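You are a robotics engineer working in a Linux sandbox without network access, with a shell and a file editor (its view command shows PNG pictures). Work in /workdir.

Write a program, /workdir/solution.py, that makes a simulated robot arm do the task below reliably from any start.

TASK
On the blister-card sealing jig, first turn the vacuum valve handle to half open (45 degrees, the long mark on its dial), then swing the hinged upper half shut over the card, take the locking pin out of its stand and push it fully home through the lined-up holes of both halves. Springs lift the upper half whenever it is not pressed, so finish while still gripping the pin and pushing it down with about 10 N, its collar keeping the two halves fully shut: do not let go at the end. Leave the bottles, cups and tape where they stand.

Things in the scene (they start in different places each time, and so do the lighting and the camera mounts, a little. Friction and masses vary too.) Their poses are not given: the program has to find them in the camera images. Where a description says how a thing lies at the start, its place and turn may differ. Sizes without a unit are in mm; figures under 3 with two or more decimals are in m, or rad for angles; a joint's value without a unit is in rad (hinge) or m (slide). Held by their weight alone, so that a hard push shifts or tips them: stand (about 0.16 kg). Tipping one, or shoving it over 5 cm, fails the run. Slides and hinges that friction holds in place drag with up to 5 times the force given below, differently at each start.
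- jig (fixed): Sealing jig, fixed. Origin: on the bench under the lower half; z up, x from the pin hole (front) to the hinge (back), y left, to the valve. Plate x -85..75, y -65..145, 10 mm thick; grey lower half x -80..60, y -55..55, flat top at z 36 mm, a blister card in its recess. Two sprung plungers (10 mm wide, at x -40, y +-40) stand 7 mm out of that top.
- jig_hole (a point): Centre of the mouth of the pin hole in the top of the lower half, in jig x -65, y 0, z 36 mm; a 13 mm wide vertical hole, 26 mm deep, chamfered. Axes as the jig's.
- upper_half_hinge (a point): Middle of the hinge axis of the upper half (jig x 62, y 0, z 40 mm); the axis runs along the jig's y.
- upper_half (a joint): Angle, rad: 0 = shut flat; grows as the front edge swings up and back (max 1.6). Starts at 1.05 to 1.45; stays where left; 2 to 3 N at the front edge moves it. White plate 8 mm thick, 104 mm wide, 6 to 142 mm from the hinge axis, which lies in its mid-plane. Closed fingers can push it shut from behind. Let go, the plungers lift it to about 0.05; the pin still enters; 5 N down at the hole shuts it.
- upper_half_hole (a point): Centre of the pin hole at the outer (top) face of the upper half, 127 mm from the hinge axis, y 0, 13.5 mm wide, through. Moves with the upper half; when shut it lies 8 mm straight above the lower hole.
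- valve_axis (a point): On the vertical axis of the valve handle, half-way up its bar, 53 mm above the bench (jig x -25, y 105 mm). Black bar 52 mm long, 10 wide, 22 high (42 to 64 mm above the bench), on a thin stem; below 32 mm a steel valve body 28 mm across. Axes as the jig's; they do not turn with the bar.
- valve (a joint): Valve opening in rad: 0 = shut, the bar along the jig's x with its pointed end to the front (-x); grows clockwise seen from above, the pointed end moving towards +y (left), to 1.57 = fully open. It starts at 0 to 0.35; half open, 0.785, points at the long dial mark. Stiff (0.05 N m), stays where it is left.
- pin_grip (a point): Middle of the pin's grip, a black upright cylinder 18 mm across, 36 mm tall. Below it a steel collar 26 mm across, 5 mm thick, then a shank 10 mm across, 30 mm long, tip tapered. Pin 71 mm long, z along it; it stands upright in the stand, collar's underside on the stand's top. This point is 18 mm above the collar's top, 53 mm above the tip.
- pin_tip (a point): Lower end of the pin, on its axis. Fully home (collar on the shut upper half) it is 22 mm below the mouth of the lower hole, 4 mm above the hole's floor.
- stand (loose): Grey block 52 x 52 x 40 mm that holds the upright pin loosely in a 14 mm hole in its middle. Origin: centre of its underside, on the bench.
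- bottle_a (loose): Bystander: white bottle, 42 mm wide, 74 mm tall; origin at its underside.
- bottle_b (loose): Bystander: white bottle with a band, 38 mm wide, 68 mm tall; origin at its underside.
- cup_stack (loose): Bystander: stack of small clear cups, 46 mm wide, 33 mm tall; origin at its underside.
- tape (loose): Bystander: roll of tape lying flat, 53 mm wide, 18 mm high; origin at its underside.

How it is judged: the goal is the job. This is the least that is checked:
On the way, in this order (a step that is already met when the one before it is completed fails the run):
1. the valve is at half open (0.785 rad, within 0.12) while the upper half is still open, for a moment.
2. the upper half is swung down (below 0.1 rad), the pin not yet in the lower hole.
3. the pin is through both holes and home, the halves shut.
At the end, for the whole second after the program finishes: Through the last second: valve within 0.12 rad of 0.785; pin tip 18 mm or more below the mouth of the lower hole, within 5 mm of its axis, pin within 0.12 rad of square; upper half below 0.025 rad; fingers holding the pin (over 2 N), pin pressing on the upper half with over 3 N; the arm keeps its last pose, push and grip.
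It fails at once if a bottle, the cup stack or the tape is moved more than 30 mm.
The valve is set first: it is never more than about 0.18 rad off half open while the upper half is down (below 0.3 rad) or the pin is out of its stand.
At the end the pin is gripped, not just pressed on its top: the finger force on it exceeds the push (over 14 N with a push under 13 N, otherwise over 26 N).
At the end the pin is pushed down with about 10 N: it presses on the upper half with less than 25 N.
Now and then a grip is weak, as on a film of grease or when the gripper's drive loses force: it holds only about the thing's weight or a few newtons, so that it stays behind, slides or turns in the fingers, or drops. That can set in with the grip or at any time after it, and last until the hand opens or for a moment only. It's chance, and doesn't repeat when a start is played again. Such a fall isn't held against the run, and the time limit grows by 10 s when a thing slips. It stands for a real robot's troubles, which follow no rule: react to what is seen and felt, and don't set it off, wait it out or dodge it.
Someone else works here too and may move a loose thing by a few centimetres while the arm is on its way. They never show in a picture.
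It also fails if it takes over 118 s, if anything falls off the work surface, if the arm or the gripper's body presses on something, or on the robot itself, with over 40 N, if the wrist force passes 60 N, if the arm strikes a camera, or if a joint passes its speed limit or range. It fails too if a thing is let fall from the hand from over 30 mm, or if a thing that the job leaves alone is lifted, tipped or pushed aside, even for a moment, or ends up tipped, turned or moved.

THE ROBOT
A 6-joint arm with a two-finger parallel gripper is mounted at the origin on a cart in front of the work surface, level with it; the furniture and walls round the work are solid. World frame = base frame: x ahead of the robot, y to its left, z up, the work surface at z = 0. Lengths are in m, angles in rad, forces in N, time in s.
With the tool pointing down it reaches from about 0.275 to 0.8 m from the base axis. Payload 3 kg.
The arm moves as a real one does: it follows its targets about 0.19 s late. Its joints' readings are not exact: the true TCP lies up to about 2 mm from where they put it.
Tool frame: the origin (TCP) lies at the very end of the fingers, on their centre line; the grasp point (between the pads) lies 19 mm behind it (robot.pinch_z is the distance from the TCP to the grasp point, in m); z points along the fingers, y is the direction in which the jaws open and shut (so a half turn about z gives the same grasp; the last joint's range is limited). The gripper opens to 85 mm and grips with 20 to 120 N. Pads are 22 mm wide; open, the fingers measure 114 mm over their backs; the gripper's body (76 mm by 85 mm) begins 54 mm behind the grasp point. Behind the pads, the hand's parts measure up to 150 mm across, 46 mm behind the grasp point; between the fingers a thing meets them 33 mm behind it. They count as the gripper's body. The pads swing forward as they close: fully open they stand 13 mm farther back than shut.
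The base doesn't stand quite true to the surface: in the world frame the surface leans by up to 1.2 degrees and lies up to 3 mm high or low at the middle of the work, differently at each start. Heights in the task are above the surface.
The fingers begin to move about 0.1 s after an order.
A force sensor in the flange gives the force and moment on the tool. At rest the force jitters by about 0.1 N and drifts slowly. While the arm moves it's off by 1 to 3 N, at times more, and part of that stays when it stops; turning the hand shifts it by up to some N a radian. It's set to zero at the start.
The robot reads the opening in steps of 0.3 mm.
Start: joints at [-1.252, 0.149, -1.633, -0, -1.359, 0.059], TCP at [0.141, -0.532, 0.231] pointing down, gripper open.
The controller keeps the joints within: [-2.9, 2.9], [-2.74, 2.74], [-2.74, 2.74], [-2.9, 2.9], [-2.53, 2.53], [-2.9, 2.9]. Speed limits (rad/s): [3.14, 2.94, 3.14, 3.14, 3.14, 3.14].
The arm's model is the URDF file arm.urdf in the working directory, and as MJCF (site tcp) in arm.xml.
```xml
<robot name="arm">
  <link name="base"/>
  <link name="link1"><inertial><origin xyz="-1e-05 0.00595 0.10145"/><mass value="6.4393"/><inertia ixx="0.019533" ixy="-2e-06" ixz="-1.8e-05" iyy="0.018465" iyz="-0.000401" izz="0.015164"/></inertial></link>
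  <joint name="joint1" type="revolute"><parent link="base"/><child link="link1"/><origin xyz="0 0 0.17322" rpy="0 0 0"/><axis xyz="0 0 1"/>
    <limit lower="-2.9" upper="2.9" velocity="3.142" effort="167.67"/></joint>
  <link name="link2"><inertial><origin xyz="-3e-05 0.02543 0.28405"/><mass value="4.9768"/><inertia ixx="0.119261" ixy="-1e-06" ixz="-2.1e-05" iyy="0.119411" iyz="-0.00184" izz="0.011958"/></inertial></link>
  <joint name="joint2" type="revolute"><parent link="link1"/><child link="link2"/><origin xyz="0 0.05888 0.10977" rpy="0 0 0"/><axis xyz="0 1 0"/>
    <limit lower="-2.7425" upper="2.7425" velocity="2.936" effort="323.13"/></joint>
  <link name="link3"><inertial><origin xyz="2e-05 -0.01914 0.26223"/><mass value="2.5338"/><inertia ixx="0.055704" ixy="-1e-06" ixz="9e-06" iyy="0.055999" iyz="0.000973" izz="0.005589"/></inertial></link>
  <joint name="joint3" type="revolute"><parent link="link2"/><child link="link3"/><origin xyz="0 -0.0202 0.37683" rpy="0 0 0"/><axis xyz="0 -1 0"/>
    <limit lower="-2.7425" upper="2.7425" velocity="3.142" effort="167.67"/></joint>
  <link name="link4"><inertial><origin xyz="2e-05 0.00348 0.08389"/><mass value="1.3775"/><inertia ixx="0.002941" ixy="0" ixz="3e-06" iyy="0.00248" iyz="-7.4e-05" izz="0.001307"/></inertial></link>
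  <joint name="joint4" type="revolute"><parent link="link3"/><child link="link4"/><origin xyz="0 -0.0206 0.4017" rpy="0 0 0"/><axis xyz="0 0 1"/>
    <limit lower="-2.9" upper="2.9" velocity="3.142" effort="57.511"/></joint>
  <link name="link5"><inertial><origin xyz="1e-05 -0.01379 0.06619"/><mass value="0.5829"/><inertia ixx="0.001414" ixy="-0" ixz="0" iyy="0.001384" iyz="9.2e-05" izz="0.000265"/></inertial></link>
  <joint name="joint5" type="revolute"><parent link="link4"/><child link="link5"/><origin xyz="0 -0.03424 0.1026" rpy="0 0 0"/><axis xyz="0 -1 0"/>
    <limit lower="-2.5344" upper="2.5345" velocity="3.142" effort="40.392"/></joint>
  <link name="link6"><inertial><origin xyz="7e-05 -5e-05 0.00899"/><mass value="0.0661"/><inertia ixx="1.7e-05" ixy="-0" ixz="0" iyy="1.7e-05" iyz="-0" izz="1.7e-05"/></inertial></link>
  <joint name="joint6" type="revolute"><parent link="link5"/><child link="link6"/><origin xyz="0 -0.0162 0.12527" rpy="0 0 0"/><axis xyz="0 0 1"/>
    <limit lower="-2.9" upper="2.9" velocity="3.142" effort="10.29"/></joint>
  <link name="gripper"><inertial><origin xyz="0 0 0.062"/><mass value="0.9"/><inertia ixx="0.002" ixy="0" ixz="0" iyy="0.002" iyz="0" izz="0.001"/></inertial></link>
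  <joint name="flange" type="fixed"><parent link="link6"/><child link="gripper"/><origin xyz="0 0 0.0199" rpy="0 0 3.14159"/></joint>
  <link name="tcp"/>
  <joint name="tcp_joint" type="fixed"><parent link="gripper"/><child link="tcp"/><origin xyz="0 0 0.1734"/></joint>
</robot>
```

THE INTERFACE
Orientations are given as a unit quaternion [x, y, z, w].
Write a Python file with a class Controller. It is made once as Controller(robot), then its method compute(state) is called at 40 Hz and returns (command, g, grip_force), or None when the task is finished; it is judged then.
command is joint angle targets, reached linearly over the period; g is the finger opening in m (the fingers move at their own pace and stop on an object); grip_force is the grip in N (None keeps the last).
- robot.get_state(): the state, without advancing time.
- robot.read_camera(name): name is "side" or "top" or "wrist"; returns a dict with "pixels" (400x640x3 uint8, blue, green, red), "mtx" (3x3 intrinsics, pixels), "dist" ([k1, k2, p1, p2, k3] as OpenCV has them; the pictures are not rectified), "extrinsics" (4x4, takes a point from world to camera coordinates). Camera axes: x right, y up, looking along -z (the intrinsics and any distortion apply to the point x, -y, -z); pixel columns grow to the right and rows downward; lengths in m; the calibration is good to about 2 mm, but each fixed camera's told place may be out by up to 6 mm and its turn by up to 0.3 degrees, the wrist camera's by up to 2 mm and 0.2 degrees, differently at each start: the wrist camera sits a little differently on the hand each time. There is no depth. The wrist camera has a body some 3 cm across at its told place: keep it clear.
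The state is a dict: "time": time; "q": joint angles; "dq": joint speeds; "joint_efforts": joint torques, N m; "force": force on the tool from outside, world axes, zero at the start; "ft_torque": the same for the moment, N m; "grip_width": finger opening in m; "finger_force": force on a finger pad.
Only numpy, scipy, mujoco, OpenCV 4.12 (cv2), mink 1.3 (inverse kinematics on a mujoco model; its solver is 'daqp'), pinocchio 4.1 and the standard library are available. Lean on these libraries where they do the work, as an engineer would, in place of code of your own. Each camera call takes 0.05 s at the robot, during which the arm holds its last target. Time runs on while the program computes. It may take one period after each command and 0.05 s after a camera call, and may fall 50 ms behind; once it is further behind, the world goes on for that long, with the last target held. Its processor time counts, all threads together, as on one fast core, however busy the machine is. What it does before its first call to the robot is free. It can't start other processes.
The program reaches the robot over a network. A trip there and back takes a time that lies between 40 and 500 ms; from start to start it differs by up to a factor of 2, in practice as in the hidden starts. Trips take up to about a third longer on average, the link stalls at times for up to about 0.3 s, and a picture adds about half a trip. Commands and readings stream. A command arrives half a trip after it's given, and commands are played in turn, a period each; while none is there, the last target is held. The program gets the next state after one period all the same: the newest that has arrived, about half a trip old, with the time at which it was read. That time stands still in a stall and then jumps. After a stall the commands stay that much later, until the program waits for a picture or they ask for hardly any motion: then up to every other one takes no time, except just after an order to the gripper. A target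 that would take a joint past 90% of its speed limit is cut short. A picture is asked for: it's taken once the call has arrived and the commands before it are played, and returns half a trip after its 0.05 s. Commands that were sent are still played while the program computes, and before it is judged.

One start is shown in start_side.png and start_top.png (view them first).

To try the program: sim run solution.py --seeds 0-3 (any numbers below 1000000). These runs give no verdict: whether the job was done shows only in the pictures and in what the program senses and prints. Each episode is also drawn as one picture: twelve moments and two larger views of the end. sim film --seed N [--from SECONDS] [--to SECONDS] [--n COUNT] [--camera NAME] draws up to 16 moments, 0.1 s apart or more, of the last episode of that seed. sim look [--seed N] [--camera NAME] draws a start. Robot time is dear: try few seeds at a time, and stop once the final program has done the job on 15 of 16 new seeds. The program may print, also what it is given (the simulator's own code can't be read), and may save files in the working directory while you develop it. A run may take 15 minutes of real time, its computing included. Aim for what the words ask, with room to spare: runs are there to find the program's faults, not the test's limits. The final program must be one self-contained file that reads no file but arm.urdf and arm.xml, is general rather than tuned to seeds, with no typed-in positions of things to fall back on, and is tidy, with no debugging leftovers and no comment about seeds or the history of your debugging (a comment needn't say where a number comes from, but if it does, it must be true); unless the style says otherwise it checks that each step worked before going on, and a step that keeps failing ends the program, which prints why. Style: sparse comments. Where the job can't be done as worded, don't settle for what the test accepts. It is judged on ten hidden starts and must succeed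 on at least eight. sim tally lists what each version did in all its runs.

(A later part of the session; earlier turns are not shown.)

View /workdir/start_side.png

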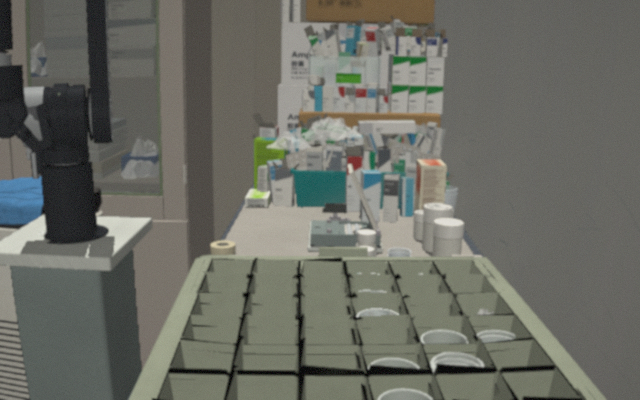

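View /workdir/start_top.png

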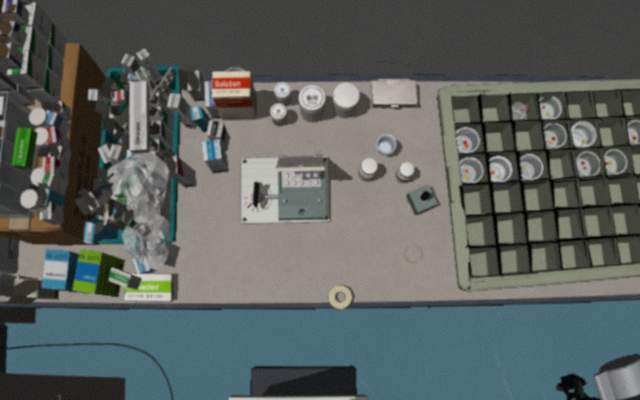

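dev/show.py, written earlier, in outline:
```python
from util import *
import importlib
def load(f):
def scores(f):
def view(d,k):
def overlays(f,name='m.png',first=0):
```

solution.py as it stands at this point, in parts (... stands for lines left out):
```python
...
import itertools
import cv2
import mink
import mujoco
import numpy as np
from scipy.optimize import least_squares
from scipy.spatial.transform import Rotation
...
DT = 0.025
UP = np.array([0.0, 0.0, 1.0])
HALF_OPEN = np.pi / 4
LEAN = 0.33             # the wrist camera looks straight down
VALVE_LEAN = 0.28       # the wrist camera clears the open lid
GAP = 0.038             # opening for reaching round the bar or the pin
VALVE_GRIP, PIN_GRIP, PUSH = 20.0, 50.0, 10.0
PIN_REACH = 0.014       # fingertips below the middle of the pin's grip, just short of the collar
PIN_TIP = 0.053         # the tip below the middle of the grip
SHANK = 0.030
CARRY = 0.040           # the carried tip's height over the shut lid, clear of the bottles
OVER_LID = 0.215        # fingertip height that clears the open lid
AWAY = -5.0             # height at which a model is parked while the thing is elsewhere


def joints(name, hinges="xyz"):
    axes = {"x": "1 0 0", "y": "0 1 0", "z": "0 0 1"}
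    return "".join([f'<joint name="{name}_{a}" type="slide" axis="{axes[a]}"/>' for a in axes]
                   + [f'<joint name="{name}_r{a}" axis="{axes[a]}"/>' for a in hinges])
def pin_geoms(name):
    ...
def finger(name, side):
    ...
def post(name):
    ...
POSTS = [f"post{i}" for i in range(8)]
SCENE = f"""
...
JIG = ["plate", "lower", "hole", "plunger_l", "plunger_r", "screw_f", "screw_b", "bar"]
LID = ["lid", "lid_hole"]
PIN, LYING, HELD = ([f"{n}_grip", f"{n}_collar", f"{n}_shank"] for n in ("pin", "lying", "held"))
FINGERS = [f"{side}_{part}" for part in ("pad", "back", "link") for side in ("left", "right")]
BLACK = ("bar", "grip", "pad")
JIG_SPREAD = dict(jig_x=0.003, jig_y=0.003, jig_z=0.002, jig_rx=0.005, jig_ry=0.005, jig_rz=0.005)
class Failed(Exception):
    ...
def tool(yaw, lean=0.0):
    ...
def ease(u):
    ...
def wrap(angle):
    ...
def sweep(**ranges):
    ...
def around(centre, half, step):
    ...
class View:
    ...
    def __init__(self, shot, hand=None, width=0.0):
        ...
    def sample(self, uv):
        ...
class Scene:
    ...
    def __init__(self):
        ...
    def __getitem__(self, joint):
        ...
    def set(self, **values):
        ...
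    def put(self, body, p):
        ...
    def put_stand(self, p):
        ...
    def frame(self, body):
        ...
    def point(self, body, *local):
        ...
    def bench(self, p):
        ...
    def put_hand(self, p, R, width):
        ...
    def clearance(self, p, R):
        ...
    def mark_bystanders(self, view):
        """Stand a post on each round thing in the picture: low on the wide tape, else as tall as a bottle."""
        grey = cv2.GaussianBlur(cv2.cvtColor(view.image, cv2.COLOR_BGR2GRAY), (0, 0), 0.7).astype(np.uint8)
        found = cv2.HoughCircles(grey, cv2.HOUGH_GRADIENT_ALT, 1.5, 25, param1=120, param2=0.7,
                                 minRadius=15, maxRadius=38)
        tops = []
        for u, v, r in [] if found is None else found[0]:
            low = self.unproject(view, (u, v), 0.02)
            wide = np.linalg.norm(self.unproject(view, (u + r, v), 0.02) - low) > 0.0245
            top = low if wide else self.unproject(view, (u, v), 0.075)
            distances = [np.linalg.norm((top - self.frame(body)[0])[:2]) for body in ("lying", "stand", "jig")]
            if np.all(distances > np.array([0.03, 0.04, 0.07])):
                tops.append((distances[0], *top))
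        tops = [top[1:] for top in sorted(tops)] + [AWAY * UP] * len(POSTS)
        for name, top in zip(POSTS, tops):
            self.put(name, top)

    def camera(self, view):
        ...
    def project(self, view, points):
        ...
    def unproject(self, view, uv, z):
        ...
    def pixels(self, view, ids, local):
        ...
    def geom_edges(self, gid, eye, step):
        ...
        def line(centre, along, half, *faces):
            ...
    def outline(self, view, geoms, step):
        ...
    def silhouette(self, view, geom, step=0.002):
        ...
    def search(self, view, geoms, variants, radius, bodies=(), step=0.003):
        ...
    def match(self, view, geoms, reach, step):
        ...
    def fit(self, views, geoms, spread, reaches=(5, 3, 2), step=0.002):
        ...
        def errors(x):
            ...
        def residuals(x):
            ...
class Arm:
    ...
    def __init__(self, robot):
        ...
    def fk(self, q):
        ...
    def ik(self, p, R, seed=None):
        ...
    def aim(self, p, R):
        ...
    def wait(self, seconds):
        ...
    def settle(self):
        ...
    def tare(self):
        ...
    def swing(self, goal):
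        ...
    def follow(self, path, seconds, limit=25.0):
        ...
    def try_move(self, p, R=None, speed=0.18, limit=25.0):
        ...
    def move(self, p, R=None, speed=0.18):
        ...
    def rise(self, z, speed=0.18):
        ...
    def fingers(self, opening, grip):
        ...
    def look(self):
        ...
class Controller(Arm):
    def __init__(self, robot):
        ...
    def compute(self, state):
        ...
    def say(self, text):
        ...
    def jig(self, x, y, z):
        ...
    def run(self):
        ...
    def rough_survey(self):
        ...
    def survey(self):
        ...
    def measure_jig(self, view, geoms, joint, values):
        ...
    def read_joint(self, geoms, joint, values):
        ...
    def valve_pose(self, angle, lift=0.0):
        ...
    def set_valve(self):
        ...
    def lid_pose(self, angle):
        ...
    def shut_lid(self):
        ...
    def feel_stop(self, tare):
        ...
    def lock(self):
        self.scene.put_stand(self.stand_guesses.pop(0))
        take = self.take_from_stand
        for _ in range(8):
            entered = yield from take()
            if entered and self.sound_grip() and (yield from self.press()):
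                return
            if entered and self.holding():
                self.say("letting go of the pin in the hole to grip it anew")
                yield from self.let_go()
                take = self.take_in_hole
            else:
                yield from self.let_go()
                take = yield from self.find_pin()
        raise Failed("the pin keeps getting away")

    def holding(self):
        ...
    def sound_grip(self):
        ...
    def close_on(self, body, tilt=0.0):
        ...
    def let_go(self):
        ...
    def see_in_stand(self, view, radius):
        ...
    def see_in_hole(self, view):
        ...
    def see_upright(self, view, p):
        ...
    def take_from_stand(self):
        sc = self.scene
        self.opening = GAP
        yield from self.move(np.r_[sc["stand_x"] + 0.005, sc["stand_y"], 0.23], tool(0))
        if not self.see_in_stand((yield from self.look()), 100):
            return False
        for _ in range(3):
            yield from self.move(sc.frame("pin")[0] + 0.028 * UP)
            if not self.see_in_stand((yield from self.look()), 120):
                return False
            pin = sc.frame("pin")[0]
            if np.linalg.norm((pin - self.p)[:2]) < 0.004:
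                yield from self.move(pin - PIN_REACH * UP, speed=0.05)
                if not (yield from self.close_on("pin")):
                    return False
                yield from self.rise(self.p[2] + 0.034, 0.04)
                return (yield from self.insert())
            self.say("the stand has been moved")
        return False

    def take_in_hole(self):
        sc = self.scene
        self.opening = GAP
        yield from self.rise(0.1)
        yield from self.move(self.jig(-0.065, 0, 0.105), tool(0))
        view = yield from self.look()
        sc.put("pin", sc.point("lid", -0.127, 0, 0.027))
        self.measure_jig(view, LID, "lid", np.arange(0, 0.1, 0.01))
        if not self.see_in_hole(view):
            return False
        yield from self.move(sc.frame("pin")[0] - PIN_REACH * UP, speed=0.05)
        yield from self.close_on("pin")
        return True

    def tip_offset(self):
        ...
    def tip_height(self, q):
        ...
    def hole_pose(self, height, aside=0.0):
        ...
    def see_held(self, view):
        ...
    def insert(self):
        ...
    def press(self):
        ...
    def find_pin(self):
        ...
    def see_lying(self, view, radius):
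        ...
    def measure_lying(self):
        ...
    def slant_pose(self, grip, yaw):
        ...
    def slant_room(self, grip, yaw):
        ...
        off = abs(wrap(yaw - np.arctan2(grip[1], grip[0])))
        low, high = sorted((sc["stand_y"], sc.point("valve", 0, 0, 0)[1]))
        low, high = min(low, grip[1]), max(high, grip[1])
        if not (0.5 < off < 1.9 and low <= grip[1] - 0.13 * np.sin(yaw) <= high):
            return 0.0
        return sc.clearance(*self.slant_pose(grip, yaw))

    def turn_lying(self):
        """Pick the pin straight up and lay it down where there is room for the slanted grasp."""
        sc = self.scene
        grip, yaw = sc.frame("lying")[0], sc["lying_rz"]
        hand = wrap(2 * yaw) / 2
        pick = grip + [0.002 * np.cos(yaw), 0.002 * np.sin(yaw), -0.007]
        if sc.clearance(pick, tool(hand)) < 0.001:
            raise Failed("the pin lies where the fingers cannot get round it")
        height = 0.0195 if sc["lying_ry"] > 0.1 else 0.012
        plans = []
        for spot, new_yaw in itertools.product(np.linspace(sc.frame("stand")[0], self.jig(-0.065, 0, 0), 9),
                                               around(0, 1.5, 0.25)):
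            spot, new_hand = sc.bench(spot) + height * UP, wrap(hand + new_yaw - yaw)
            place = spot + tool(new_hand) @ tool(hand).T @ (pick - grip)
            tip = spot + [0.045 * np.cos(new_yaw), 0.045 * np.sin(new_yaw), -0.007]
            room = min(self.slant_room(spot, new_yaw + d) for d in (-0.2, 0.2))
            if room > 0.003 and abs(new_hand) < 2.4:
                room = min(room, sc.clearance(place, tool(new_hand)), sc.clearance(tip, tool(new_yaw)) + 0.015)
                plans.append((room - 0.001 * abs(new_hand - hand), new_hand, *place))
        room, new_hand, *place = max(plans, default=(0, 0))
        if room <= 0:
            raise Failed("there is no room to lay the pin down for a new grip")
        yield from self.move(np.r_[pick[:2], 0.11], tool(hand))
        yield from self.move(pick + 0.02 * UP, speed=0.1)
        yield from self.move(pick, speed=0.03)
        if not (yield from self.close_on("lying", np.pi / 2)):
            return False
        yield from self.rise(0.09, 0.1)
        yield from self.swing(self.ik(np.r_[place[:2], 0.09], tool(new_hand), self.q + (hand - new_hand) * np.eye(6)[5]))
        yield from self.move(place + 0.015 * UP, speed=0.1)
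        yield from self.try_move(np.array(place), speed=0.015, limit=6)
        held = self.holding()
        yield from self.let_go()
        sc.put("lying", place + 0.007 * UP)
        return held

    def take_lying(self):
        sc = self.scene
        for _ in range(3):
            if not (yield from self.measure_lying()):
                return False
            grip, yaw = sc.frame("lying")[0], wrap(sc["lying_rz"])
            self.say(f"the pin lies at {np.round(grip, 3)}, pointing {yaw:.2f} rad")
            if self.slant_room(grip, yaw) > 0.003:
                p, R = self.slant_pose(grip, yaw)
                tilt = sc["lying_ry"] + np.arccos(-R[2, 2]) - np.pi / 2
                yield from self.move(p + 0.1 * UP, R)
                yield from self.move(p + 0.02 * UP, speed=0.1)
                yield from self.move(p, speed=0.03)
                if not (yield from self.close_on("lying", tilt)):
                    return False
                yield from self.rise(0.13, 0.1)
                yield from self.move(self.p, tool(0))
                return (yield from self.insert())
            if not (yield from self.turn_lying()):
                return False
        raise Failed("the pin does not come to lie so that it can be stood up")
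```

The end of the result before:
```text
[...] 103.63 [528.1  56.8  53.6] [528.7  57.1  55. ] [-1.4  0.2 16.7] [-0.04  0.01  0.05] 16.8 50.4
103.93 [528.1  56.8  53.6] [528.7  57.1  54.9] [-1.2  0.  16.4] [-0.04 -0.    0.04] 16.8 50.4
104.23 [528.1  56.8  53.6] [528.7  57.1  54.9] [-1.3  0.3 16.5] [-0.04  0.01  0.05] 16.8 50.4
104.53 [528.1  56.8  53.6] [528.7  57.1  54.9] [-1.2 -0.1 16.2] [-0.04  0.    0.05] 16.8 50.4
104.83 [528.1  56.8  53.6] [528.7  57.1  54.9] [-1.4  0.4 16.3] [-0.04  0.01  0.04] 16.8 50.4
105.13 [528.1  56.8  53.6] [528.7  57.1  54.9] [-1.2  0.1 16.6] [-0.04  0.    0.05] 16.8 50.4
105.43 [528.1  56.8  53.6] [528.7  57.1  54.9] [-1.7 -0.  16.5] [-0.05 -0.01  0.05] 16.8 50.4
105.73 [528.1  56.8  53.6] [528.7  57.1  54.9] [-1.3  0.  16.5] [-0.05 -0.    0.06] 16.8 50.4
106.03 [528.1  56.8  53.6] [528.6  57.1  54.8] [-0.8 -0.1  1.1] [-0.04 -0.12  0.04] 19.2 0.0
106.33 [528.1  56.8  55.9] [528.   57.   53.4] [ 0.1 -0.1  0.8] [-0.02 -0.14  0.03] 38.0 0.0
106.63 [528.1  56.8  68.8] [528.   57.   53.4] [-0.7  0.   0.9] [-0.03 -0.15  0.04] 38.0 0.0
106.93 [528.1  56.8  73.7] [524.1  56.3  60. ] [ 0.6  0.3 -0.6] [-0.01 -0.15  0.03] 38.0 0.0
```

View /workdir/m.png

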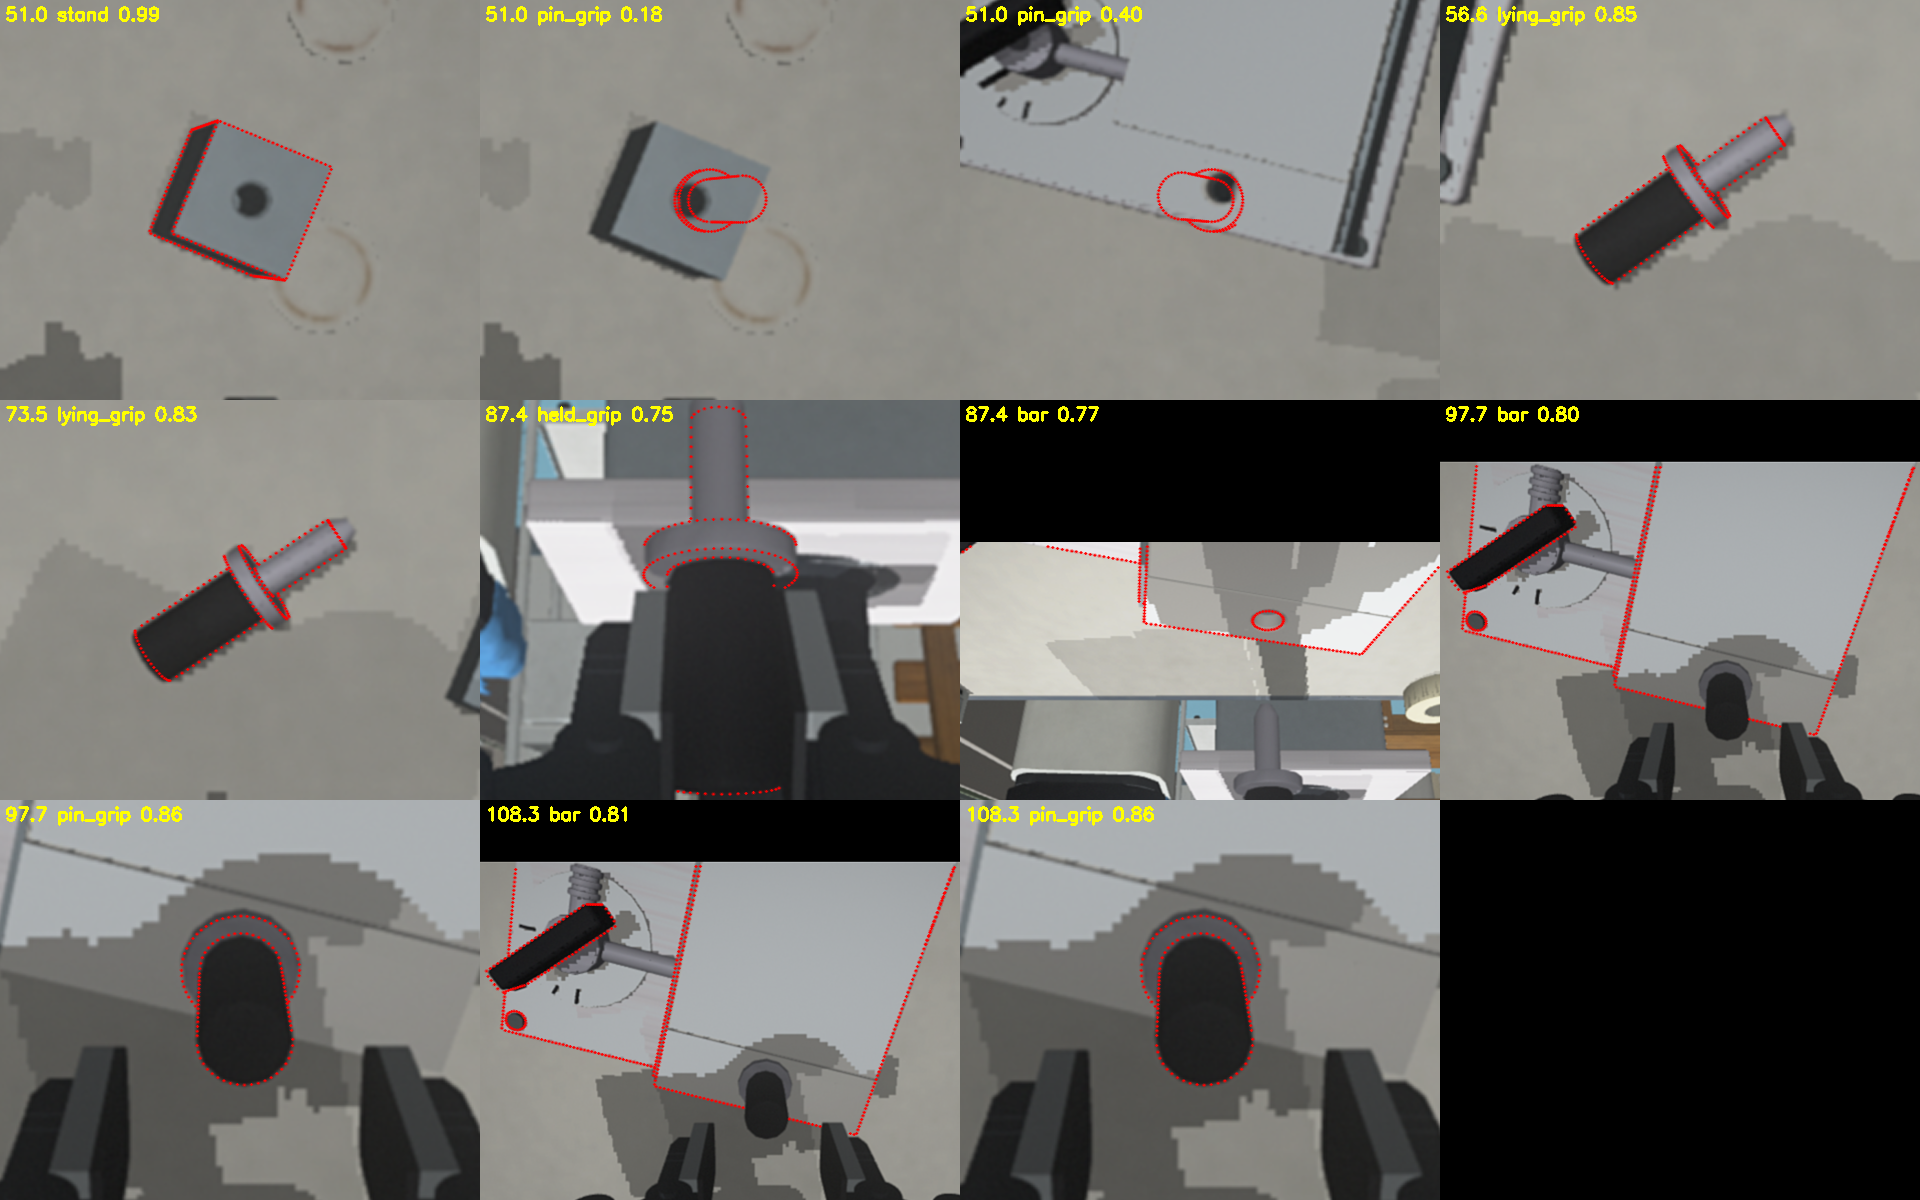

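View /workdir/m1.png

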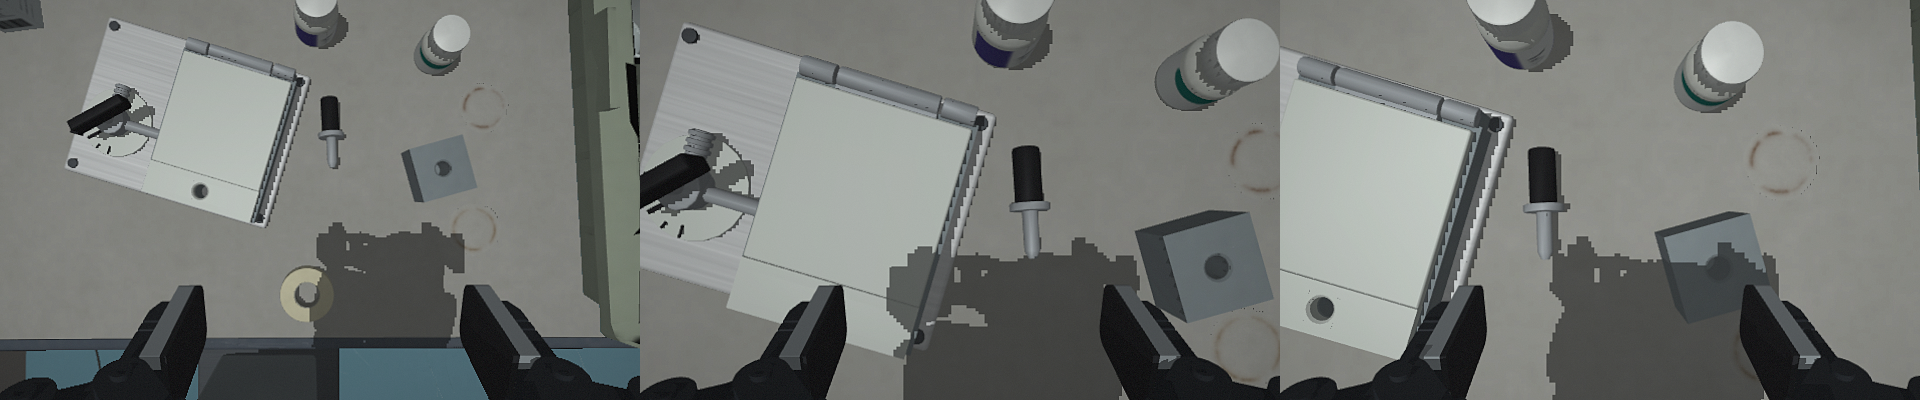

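```bash
cd /workdir; python - <<E
import sys;sys.path.insert(0,'dev')
from show import *
d=load('data/r_19739_2288.pkl');c=Controller(None);sc=c.scene;sc.d.qpos[:]=d['fits'][-1][4];sc.set()
print([sc.frame(p)[0] for p in POSTS[:4]],sc.frame('stand')[0],sc['lying_ry'])
print(around(0,1.75,.25))
for spot in np.linspace(sc.frame("stand")[0], c.jig(-0.065, 0, 0), 9):
    spot=sc.bench(spot)+.0195*UP
    print(spot,np.round([1000*c.slant_room(spot,y) for y in around(0,1.75,.25)]),np.round([1000*sc.clearance(*c.slant_pose(spot,y)) for y in around(0,1.75,.25)]))
E
```

```text
[array([ 0.6545, -0.1125,  0.075 ]), array([ 0.6491, -0.2304,  0.075 ]), array([ 0.482 , -0.2498,  0.075 ]), array([ 0.4114, -0.1034,  0.02  ])] [ 0.5347 -0.232   0.0015] -0.10518327214889138
[-1.75 -1.5  -1.25 -1.   -0.75 -0.5  -0.25  0.    0.25  0.5   0.75  1.    1.25  1.5   1.75]
[ 0.5347 -0.232   0.0187] [-16. -12. -11. -25.   0.   0.   0.   0.   0.   0.   0.   0.   0.   0.   0.] [-16. -12. -11. -25. -35. -35. -35. -28. -30. -30. -30. -35. -35. -31. -19.]
[ 0.5321 -0.2037  0.019 ] [ -8.  -4.  -9. -15.   0.   0.   0.   0.   0.   0.   0.   0.   0.   0.   0.] [ -8.  -4.  -9. -15. -20. -32. -34. -34. -32. -32. -32. -32. -32. -34. -34.]
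[ 0.5296 -0.1754  0.0193] [ 10.  14.  14.   0.   0.   0.   0.   0. -27.   0.   0.   0.   0.   0.   0.] [ 10.  14.  14.   0.   0. -11. -19. -29. -27. -29. -32. -32. -32. -29. -27.]
[ 0.527  -0.1471  0.0196] [ -0.  -3.  -4.  -5.   0.   0.   0.   0. -15. -10.   0.   0.   0.   0.   0.] [ -0.  -3.  -4.  -5.  -6.  -3.   5.  -0. -15. -10. -21. -16. -15. -19.  -8.]
[ 0.5245 -0.1188  0.0199] [-12.  -5.  -5.  -6.  -6.   0.   0.   0.   0.   4.   0.  -0.   0.   0.   0.] [-12.  -5.  -5.  -6.  -6.  -6.  -7.  -5.   0.   4.   0.  -0.   2.   0.  -1.]
[ 0.5219 -0.0905  0.0202] [-11. -16. -20. -22. -21.   0.   0.   0.   0.  -2.   0.   7.  13.   0.   0.] [-11. -16. -20. -22. -21. -16. -12. -10.  -6.  -2.   0.   7.  13.   0.   3.]
[ 0.5194 -0.0622  0.0206] [-24. -24. -24. -24. -24.   0.   0.   0.   0. -21. -21. -19. -14. -18. -21.] [-24. -24. -24. -24. -24. -25. -25. -22. -21. -21. -21. -19. -14. -18. -21.]
[ 0.5168 -0.0339  0.0209] [  0.   0.   0. -25. -25.   0.   0.   0.   0. -21. -21. -21. -21. -24. -24.] [-24. -24. -24. -25. -25. -25. -21. -21. -21. -21. -21. -21. -21. -24. -24.]
[ 0.5143 -0.0056  0.0212] [  0.   0.   0.   0.   0.   0.   0.   0.   0. -24. -24. -24. -24. -24. -24.] [-24. -24. -25. -25. -24. -21. -21. -21. -24. -24. -24. -24. -24. -24. -24.]
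```

```bash
cd /workdir; python - <<'E'
s=open('solution.py').read()
def rep(a,b):
    global s
    assert s.count(a)==1,(s.count(a),a)
    s=s.replace(a,b)
def between(a,b,new):
    global s
    i=s.index(a);j=s.index(b,i) if b else len(s);s=s[:i]+new+s[j:]
between('    def turn_lying','    def take_lying','''    def lay_on_lid(self):
        """Pick the pin straight up and lay it on the lid, where there is room for the slanted grasp."""
        sc = self.scene
        grip, yaw = sc.frame("lying")[0], sc["lying_rz"]
        hand = wrap(2 * yaw) / 2
        pick = grip + [0.002 * np.cos(yaw), 0.002 * np.sin(yaw), -0.006]
        if sc.clearance(pick, tool(hand)) < 0.001:
            raise Failed("the pin lies where the fingers cannot get round it")
        spot = sc.point("lid", -0.085, -0.012, 0.004) + (0.011 + 0.025 * max(0.0, sc["lying_ry"])) * UP
        new_hand = wrap(hand - yaw + np.arctan2(spot[1], spot[0]) + 0.9)
        place = spot + tool(new_hand) @ tool(hand).T @ (pick - grip)
        yield from self.move(np.r_[pick[:2], 0.11], tool(hand))
        yield from self.move(pick + 0.02 * UP, speed=0.1)
        yield from self.move(pick, speed=0.03)
        if not (yield from self.close_on("lying", np.pi / 2)):
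            return False
        yield from self.rise(0.09, 0.1)
        seed = self.q + (hand - new_hand) * np.eye(6)[5]
        yield from self.swing(self.ik(np.r_[place[:2], 0.09], tool(new_hand), seed))
        yield from self.move(place + 0.008 * UP, speed=0.06)
        yield from self.try_move(place, speed=0.01, limit=6)
        if not self.holding():
            return False
        yield from self.let_go()
        sc.put("lying", spot)
        return True

''')
rep('self.turn_lying()','self.lay_on_lid()')
rep('param2=0.7,','param2=0.75,')
rep('''        yield from self.close_on("pin")
        return True
''','''        if (yield from self.close_on("pin")):
            yield from self.rise(self.p[2] + 0.01, 0.008)
            self.zero = yield from self.tare()
            yield from self.move(self.p - 0.004 * UP, speed=0.008)
        return True
''')
rep('''                return
            if entered and self.holding():
''','''                return
            if self.state["time"] > LAST_TRY:
                raise Failed("there is no time left for another try")
            if entered and self.holding():
''')
rep('''AWAY = -5.0 ''','''LAST_TRY = 104.0        # s; a new grip and push would run over the time allowed
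AWAY = -5.0 ''')
open('solution.py','w').write(s)
E
(cat solution.py dev/log.py dev/drop.py) > dev/try.py; sim run dev/try.py --seeds 0,1
```

```text
seed 0: ran (58.4 s, 6.32 s of it while the program computed)
  peaks (forces smoothed over 0.04 s; joint_speed as a share of its limit): {'wrist_N': 22.98, 'joint_speed': 0.53}
  printed:
    data/r_19948_2406.pkl
      5.7 s  jig at [ 0.577 -0.024  0.   ], valve 0.23, lid 1.46
     16.0 s  valve at 0.771 rad
     31.2 s  lid shut
     45.8 s  DROPPED
     48.2 s  looking for the pin
     56.5 s  the pin lies at [ 0.589 -0.127  0.016], pointing -3.10 rad
     56.5 s  stopped: the pin lies where the fingers cannot get round it
seed 1: ran (111.96 s, 7.93 s of it while the program computed)
  peaks (forces smoothed over 0.04 s; joint_speed as a share of its limit): {'wrist_N': 24.91, 'joint_speed': 0.56}
  printed:
    data/r_19949_2405.pkl
      5.2 s  jig at [0.583 0.018 0.   ], valve 0.06, lid 1.16
     15.9 s  valve at 0.782 rad
     30.8 s  lid shut
     45.7 s  DROPPED
     47.7 s  looking for the pin
     56.2 s  the pin lies at [ 0.521 -0.1    0.014], pointing -1.75 rad
     77.9 s  the pin lies at [0.566 0.001 0.057], pointing 0.90 rad
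     92.3 s  the pin caught at the hole
    100.5 s  letting go of the pin in the hole to grip it anew
    110.5 s  stopped: there is no time left for another try
seed 0 drawn, picture: /workdir/pics/film_27_0.png
seed 1 drawn, picture: /workdir/pics/film_27_1.png
2 run
```

```bash
cd /workdir; python dev/show.py data/r_19949_2405.pkl 8; python dev/show.py data/r_19949_2405.pkl 56 112 20;  python - <<E
import sys;sys.path.insert(0,'dev')
from show import *
scores('data/r_19949_2405.pkl')
d=load('data/r_19948_2406.pkl');c=Controller(None);sc=c.scene;sc.d.qpos[:]=d['fits'][-1][4];sc.set()
g=sc.frame('lying')[0];print(g,sc['lying_ry'],sc.bench(g),[sc.frame(p)[0] for p in POSTS[:4]])
sc.put_hand(g-.006*UP,tool(0.04),GAP)
for a in [*FINGERS,'knuckles','palm']:
    print(a,[round(1000*mujoco.mj_geomDistance(sc.m,sc.d,sc.m.geom(a).id,sc.m.geom(b).id,.05,None)) for b in ["plate", "lower", "lid", "bar", "stand", *POSTS[:3]]])
E
```

View /workdir/m.png

```text
56.70 [ 474.8 -139.8  140. ] [ 474.6 -139.8  139.6] [0. 0. 0.] [-0.01  0.18  0.11] 85.2 0.0
57.20 [ 480.3 -135.3  136.4] [ 475.4 -139.5  139.8] [-0.2  0.6 -0.4] [-0.01  0.19  0.11] 46.1 0.0
57.70 [ 498.3 -120.5  124.7] [ 483.8 -135.8  134. ] [-1.8  0.6 -0.1] [-0.04  0.16  0.12] 38.0 0.0
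58.20 [ 515.9 -106.1  113.2] [ 503.7 -118.6  121. ] [-3.3  3.1 -1.2] [-0.    0.06  0.15] 38.0 0.0
58.69 [ 520.8 -102.   110. ] [ 517.7 -106.7  111.1] [-3.5  1.7 -0.7] [0.03 0.01 0.12] 38.0 0.0
59.19 [ 520.8 -102.    79.2] [ 520.4 -102.1  109. ] [-4.6  1.5 -0.5] [0.05 0.02 0.12] 38.0 0.0
59.69 [ 520.8 -102.    28.7] [ 521.1 -102.    60. ] [-5.   3.5 -0.7] [0.05 0.01 0.13] 38.0 0.0
60.19 [ 520.8 -102.    21.5] [ 520.9 -102.    28.2] [-4.6  2.2 -0.7] [0.05 0.02 0.12] 38.0 0.0
60.69 [ 520.8 -102.     7.8] [ 520.8 -102.    16.1] [-3.9  2.  -1.2] [0.04 0.02 0.11] 38.0 0.0
61.19 [ 520.8 -102.     7.7] [ 520.8 -102.     7.8] [-4.7  2.5 -0.9] [0.05 0.01 0.12] 38.0 0.0
61.69 [ 520.8 -102.     7.7] [ 520.9 -102.     7.8] [-4.6  2.3 -1. ] [ 0.06 -0.01  0.12] 18.5 0.1
62.19 [ 520.8 -102.    25.9] [ 520.9 -102.1    7.9] [-3.4  1.9  4.4] [ 0.02 -0.17  0.12] 15.7 51.8
62.70 [ 520.8 -102.    84.9] [ 517.5 -101.6   42.4] [-3.3  1.7 -2.6] [0.05 0.01 0.1 ] 15.7 51.2
63.19 [ 520.9 -101.9   90. ] [ 520.8 -102.    88.7] [-3.6  3.2 -2.1] [0.04 0.01 0.12] 15.7 51.2
63.69 [522.4 -99.2  90. ] [ 520.9 -101.9   89.9] [-3.9  1.9 -2. ] [0.04 0.02 0.12] 15.7 51.2
64.19 [526.9 -91.4  90.1] [524.1 -97.5  91.9] [-4.   2.2 -1.7] [0.05 0.01 0.13] 15.7 51.3
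64.69 [534.1 -77.9  90.2] [530.5 -88.2  95.3] [-1.3  2.4 -1.4] [0.04 0.01 0.13] 15.7 51.2
65.19 [542.8 -60.2  90.3] [538.2 -73.4  95.3] [ 0.8 -0.4 -1.6] [ 0.03 -0.01  0.1 ] 15.7 51.2
65.69 [551.4 -40.6  90.3] [547.  -54.9  95.5] [ 2.5  0.3 -2.3] [ 0.02 -0.02  0.08] 15.7 51.2
66.19 [558.7 -22.3  90.2] [555.4 -35.3  95.5] [ 0.5 -4.6 -2.2] [-0.   -0.01  0.03] 15.7 51.2
66.69 [563.7  -8.2  90.1] [562.  -17.9  95.4] [-1.8 -7.6 -2.1] [-0.01  0.01  0.  ] 15.7 51.2
67.20 [566.3  -0.2  90. ] [566.4  -5.1  95.3] [-3.2 -6.2 -2.3] [ 0.    0.03 -0.03] 15.7 51.2
67.69 [567.1   2.2  90. ] [568.3   1.1  94.8] [-4.3 -6.9 -2.3] [-0.    0.03 -0.03] 15.7 51.2
68.19 [567.1   2.3  81.4] [567.2   2.3  90.2] [-3.5 -6.4 -1.8] [-0.01  0.03 -0.03] 15.7 51.2
68.69 [567.1   2.3  58.8] [569.5   2.4  73.7] [-4.5 -8.  -1.3] [-0.01  0.04 -0.02] 15.7 51.2
69.19 [567.1   2.3  55.5] [567.4   2.3  59. ] [-4.7 -7.3 -0.5] [-0.02  0.04 -0.02] 15.7 51.2
69.70 [567.1   2.3  50.8] [567.1   2.3  53.5] [-4.4 -7.  -2.1] [-0.01  0.04 -0.04] 15.7 51.2
70.19 [567.1   2.3  50.8] [567.3   2.3  51.1] [-5.4 -6.6  2.7] [-0.02  0.25 -0.04] 15.7 51.6
70.69 [567.1   2.3  59.6] [567.4   2.3  50.8] [-4.4 -6.8 -0.7] [-0.01  0.03 -0.03] 38.0 0.0
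71.19 [567.1   2.3  71.6] [563.3   2.   61.2] [-4.7 -7.6 -1.6] [-0.    0.03 -0.03] 38.0 0.0
71.69 [567.1   2.3 129.7] [566.2   2.2  85.3] [-3.7 -7.9 -1.7] [-0.01  0.02 -0.03] 78.2 0.0
72.19 [566.    3.2 130.2] [567.1   2.3 129.5] [-4.7 -6.9 -0.6] [-0.02  0.03 -0.03] 85.2 0.0
72.69 [559.2   8.9 131.7] [565.6   4.4 132.6] [-2.9 -7.8 -2.4] [-0.    0.02 -0.02] 85.2 0.0
73.19 [546.8  19.2 134.4] [556.9  11.5 134.2] [-2.8 -6.9 -1.3] [ 0.03  0.04 -0.03] 85.2 0.0
73.69 [533.3  30.4 137.3] [543.7  22.5 137.1] [ 1.2 -5.5 -0.8] [0.06 0.11 0.03] 85.2 0.0
74.19 [523.9  38.2 139.3] [531.7  31.5 140.8] [ 0.2 -2.6  0.6] [0.03 0.15 0.06] 85.2 0.0
74.69 [520.9  40.7 140. ] [523.6  42.8 142.6] [ 0.4 -1.4  0.6] [-0.01  0.17  0.08] 85.2 0.0
75.19 [520.9  40.7 140. ] [521.1  41.4 140.5] [ 0.6 -0.3  0.1] [-0.01  0.19  0.11] 85.2 0.0
76.40 [520.9  -7.  140. ] [520.9  39.6 140. ] [0.4 0.5 0.2] [0.03 0.18 0.12] 85.2 0.0
76.91 [520.9 -39.3 140. ] [518.5 -28.7 137.9] [ 1.  -1.   0.3] [-0.05  0.19  0.09] 85.2 0.0
77.40 [520.9 -39.3 140. ] [521.7 -38.9 141.2] [-0.4 -0.   0.2] [-0.    0.18  0.1 ] 85.2 0.0
78.66 [522.9 -37.4 140.7] [520.7 -39.7 139.9] [-0.3 -1.  -0.2] [-0.    0.19  0.09] 77.1 0.0
79.16 [539.1 -22.4 146.2] [527.8 -34.2 141.5] [-0.5 -1.4  0.4] [-0.04  0.19  0.11] 38.0 0.0
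79.66 [560.8  -2.3 153.6] [544.8 -16.4 148.1] [-1.9 -0.   1.1] [-0.2   0.26  0.12] 38.0 0.0
80.16 [569.8   6.  156.6] [564.9   0.6 154.8] [-3.7  0.7  0.6] [-0.35  0.24  0.13] 38.0 0.0
80.66 [569.9   6.1 138. ] [569.9   5.8 156.6] [-5.  -0.9  0.5] [-0.4   0.22  0.12] 38.0 0.0
81.16 [569.9   6.1  80.5] [571.5   5.8 121.2] [-4.5 -1.8  1.2] [-0.39  0.22  0.11] 38.0 0.0
81.66 [569.9   6.1  73. ] [569.8   6.2  77.5] [-4.2  0.1  0.9] [-0.4   0.23  0.13] 38.0 0.0
82.16 [569.9   6.1  57.3] [569.9   6.1  68. ] [-4.4 -0.5  1.4] [-0.39  0.23  0.11] 38.0 0.0
82.66 [569.9   6.1  56.7] [569.5   6.3  56.6] [-4.7 -0.6  1.9] [-0.39  0.23  0.11] 38.0 0.0
83.16 [569.9   6.1  56.7] [569.6   6.2  56.6] [-4.  -0.5  1.5] [-0.39  0.22  0.12] 33.2 0.0
83.66 [569.9   6.1  63.8] [569.6   6.3  56.6] [-3.9 -0.1  4.3] [-0.06 -0.06  0.1 ] 15.4 49.3
84.17 [569.9   6.1 120.9] [569.8   4.6  77. ] [-4.  -0.2 -0.4] [-0.5   0.32  0.12] 15.4 49.3
84.66 [569.9   6.1 130. ] [569.7   5.4 127.4] [-4.   0.   0.6] [-0.48  0.29  0.11] 15.4 49.3
85.16 [569.9   6.1 130. ] [570.7   6.3 131.5] [-4.7 -0.  -0.8] [-0.49  0.31  0.12] 15.4 49.2
85.66 [569.9   6.1 130. ] [569.1   6.5 130.5] [-2.1  0.1 -0.2] [-0.34  0.3   0.11] 15.4 49.2
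86.16 [569.9   6.1 130. ] [571.6   6.7 135.7] [-0.3  0.4 -1.4] [-0.11  0.17  0.12] 15.4 49.2
86.67 [569.9   6.1 130. ] [572.2   6.7 135.4] [ 1.1 -0.5 -1.7] [0.01 0.01 0.1 ] 15.4 49.2
87.16 [560.4   5.2 130.5] [569.5   6.1 130.7] [ 0.4 -1.5 -1.5] [ 0.02 -0.01  0.08] 15.4 49.2
87.67 [530.8   2.4 131.9] [552.8   7.  133.1] [ 1.5 -0.2 -4.1] [ 0.08 -0.27  0.1 ] 15.4 49.1
88.17 [522.5   1.6 132.2] [526.7   4.6 131.6] [ 3.9  0.6 -6.3] [ 0.15 -0.65  0.07] 15.4 49.2
88.67 [522.5   1.6 132.2] [522.7   1.9 132.8] [ 2.3  0.3 -6.9] [ 0.13 -0.65  0.06] 15.4 49.2
89.66 [521.7   1.2 117.4] [522.6   1.6 131.7] [ 3.  -0.3 -6.4] [ 0.12 -0.66  0.06] 15.4 49.2
90.17 [520.6   0.7  99.4] [521.    0.7 108. ] [ 2.2 -0.3 -7.5] [ 0.12 -0.69  0.04] 15.4 49.2
90.66 [520.6   0.7  99.4] [520.7   0.6  99.7] [ 3.1 -0.4 -6.9] [ 0.12 -0.7   0.04] 15.4 49.2
91.16 [520.5   0.6  94.6] [520.3   0.6  98.5] [ 2.4 -0.1 -5.9] [ 0.11 -0.71  0.05] 15.4 49.2
91.66 [520.5   0.6  92. ] [520.3   0.7  94.3] [ 2.5 -0.5 -7.1] [ 0.13 -0.71  0.04] 15.4 49.2
92.16 [520.5   0.6  89.5] [520.6   0.7  91.6] [ 3.1 -0.1 -4.4] [ 0.13 -0.31  0.05] 15.4 49.3
92.66 [520.5   0.6  99. ] [520.2   0.7  91. ] [5.  0.5 4.4] [0.16 0.94 0.01] 15.4 49.9
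93.16 [520.5   0.6 120.3] [520.1   0.6 101.3] [ 3.6 -1.  -7.9] [ 0.11 -0.7   0.04] 15.4 49.3
94.20 [520.5   0.6 120.9] [520.6   0.8 121. ] [ 2.4 -1.6 -7.2] [ 0.09 -0.69  0.05] 15.4 49.3
94.70 [519.3   0.7 100.7] [522.2   1.1 120. ] [ 3.  -0.2 -6.1] [ 0.1  -0.7   0.05] 15.4 49.3
95.20 [519.1   0.8  97.1] [520.1   0.9 100.6] [ 2.6 -0.6 -5. ] [ 0.09 -0.6   0.06] 15.4 49.2
95.70 [519.1   0.8  97.1] [519.   -0.8  96.8] [ 2.4 -1.6 -6.1] [ 0.07 -0.58  0.08] 15.4 49.2
96.20 [519.1   0.8  95.8] [519.2   0.8  97.5] [ 2.5 -1.1 -5.9] [ 0.1  -0.57  0.06] 15.4 49.2
96.70 [519.    0.7  91.5] [519.5   0.8  96.2] [ 2.2 -0.5 -5.6] [ 0.1  -0.57  0.06] 15.4 49.2
97.20 [518.9   0.7  89. ] [519.3   0.8  91.3] [ 3.  -1.4 -6.2] [ 0.09 -0.59  0.05] 15.4 49.2
97.70 [518.9   0.7  86.5] [518.8   0.8  88.2] [ 2.6 -0.7 -5.5] [ 0.11 -0.59  0.07] 15.4 49.2
98.20 [518.9   0.7  83.2] [519.1   0.8  85.9] [ 2.7 -1.  -5.1] [ 0.1  -0.59  0.05] 15.4 49.2
98.71 [518.8   0.7  78.2] [518.8   0.8  81.7] [ 2.9 -0.3 -5.2] [ 0.12 -0.6   0.05] 15.4 49.2
99.20 [518.7   0.6  73.2] [518.6   0.4  76.7] [ 2.7 -0.7 -5.7] [ 0.11 -0.59  0.07] 15.4 49.2
99.70 [518.6   0.6  68.2] [519.    0.5  72. ] [ 2.6 -0.9 -7.1] [ 0.1  -0.58  0.06] 15.4 49.2
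100.21 [518.5   0.6  63.2] [518.6   0.5  66.8] [ 2.2 -0.5 -5.7] [ 0.1  -0.59  0.06] 15.4 49.2
100.70 [518.5   0.6  61. ] [518.6   0.5  63.2] [6.9 0.6 6.9] [ 0.18  0.47 -0.01] 15.4 50.2
101.20 [518.5   0.6  61. ] [518.5   0.5  63. ] [ 8.1  0.3 10.1] [ 0.19  0.72 -0.03] 15.4 50.5
101.70 [518.5   0.6  61. ] [518.8   0.5  62.1] [ 2.7 -1.2 -4.1] [ 0.08 -0.46  0.05] 23.7 0.0
102.20 [526.5   0.6  69.6] [518.3   0.5  60.5] [ 1.9 -0.  -4.7] [ 0.1  -0.46  0.06] 38.0 0.0
102.70 [532.1   0.7  81.4] [530.1   0.9  72.9] [ 2.5  0.3 -5.8] [ 0.11 -0.46  0.07] 38.0 0.0
103.21 [531.8   0.7 100.2] [530.8   1.3  91.5] [ 2.5 -1.2 -5.5] [ 0.11 -0.44  0.06] 38.0 0.0
103.70 [526.6   0.8 103.4] [531.4   1.7 100.6] [ 2.6 -1.2 -3.8] [ 0.09 -0.42  0.07] 38.0 0.0
104.21 [523.8   0.9 105.1] [525.8  -0.5 106.3] [ 2.9 -0.3 -2.1] [ 0.04 -0.08  0.09] 38.0 0.0
104.70 [523.8   0.9 105.1] [524.3   0.3 105.6] [ 1.5 -0.8 -1.1] [ 0.02 -0.02  0.1 ] 38.0 0.0
105.68 [523.7   0.9 102.5] [523.8   0.9 105.2] [ 1.5 -0.5 -1.6] [ 0.03 -0.01  0.09] 38.0 0.0
106.17 [522.8   1.1  72.5] [525.    1.   99.8] [ 1.8 -1.   0.1] [ 0.02 -0.02  0.1 ] 38.0 0.0
106.67 [522.2   1.2  52.8] [522.4   0.8  63.1] [ 1.   0.4 -1.5] [ 0.04 -0.    0.11] 38.0 0.0
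107.17 [522.2   1.2  52.7] [522.3   1.5  52.9] [ 1.2 -0.5 -0. ] [ 0.04 -0.03  0.1 ] 38.0 0.0
107.67 [522.2   1.2  52.7] [522.2   1.5  52.7] [ 1.6 -2.4  0.2] [-0.36 -0.02  0.09] 18.5 1.2
108.18 [522.2   1.2  53.7] [522.2   1.5  52.7] [ 1.6 -1.3 -1. ] [-0.06  0.02  0.1 ] 17.4 13.8
108.67 [522.2   1.2  59.1] [522.2   1.5  52.7] [ 1.7 -1.4 -0.7] [-0.07  0.02  0.09] 17.4 13.8
109.17 [522.2   1.2  62.6] [519.9   1.4  58.4] [ 2.  -0.1 -2. ] [ 0.03 -0.01  0.11] 17.4 13.7
109.67 [522.2   1.2  62.7] [522.    1.5  62.5] [ 1.7 -0.4 -2.8] [ 0.03 -0.    0.1 ] 17.4 13.7
110.18 [522.2   1.2  59.8] [522.1   1.5  62.6] [ 1.4 -1.3 -2.3] [-0.01  0.04  0.1 ] 17.4 13.7
f1:left_pa=0.89 s1:plate=0.81 s1:lid=0.44 s1:bar=0.94 f1:plate=0.86 s2:bar=1.06 f2:bar=0.86 s3:bar=1.05 f3:bar=0.82 s4:lid=0.71 f4:bar=0.79 s5:stand=1.02 f5:stand=0.96 s5:pin_gri=0.89 f5:pin_gri=0.75 s6:stand=1.23 f6:stand=0.98 s6:pin_gri=1.07 f6:pin_gri=0.72 s7:stand=0.61 f7:stand=1.00 s7:pin_gri=0.27 f7:pin_gri=0.14 s7:pin_gri=0.35 f7:pin_gri=0.24 s7:lying_g=0.78 s7:lying_g=0.77 s8:lying_g=0.72 s8:lying_g=0.77 s9:lying_g=0.91 s9:lying_g=0.86 f9:lying_g=0.76 s10:lying_g=0.81 s10:lying_g=0.79 s11:lying_g=0.94 s11:lying_g=0.98 f11:lying_g=0.79 s12:held_gr=0.75 f12:held_gr=0.65 s12:lid=0.41 f12:bar=0.74 s13:held_gr=0.67 f13:held_gr=0.77 s13:lid=0.48 f13:bar=0.68 s14:lid=0.71 f14:bar=0.82 s14:pin_gri=1.12 f14:pin_gri=0.81
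[ 0.5887 -0.1268  0.0157] -0.10380438162909451 [ 0.5887 -0.1268  0.0005] [array([ 0.6546, -0.1125,  0.075 ]), array([ 0.6492, -0.2304,  0.075 ]), array([ 0.4807, -0.2498,  0.075 ]), array([ 0.4114, -0.1034,  0.02  ])]
left_pad [44, 50, 50, 50, 50, 36, 50, 50]
right_pad [3, 11, 14, 50, 50, 28, 50, 50]
left_back [50, 50, 50, 50, 45, 38, 50, 50]
right_back [15, 1, 4, 50, 50, 28, 50, 50]
left_link [50, 50, 50, 50, 27, 32, 23, 50]
right_link [46, 20, 11, 50, 50, 23, 50, 50]
knuckles [50, 35, 26, 50, 35, 17, 19, 50]
palm [50, 46, 0, 50, 50, 8, 38, 50]
```

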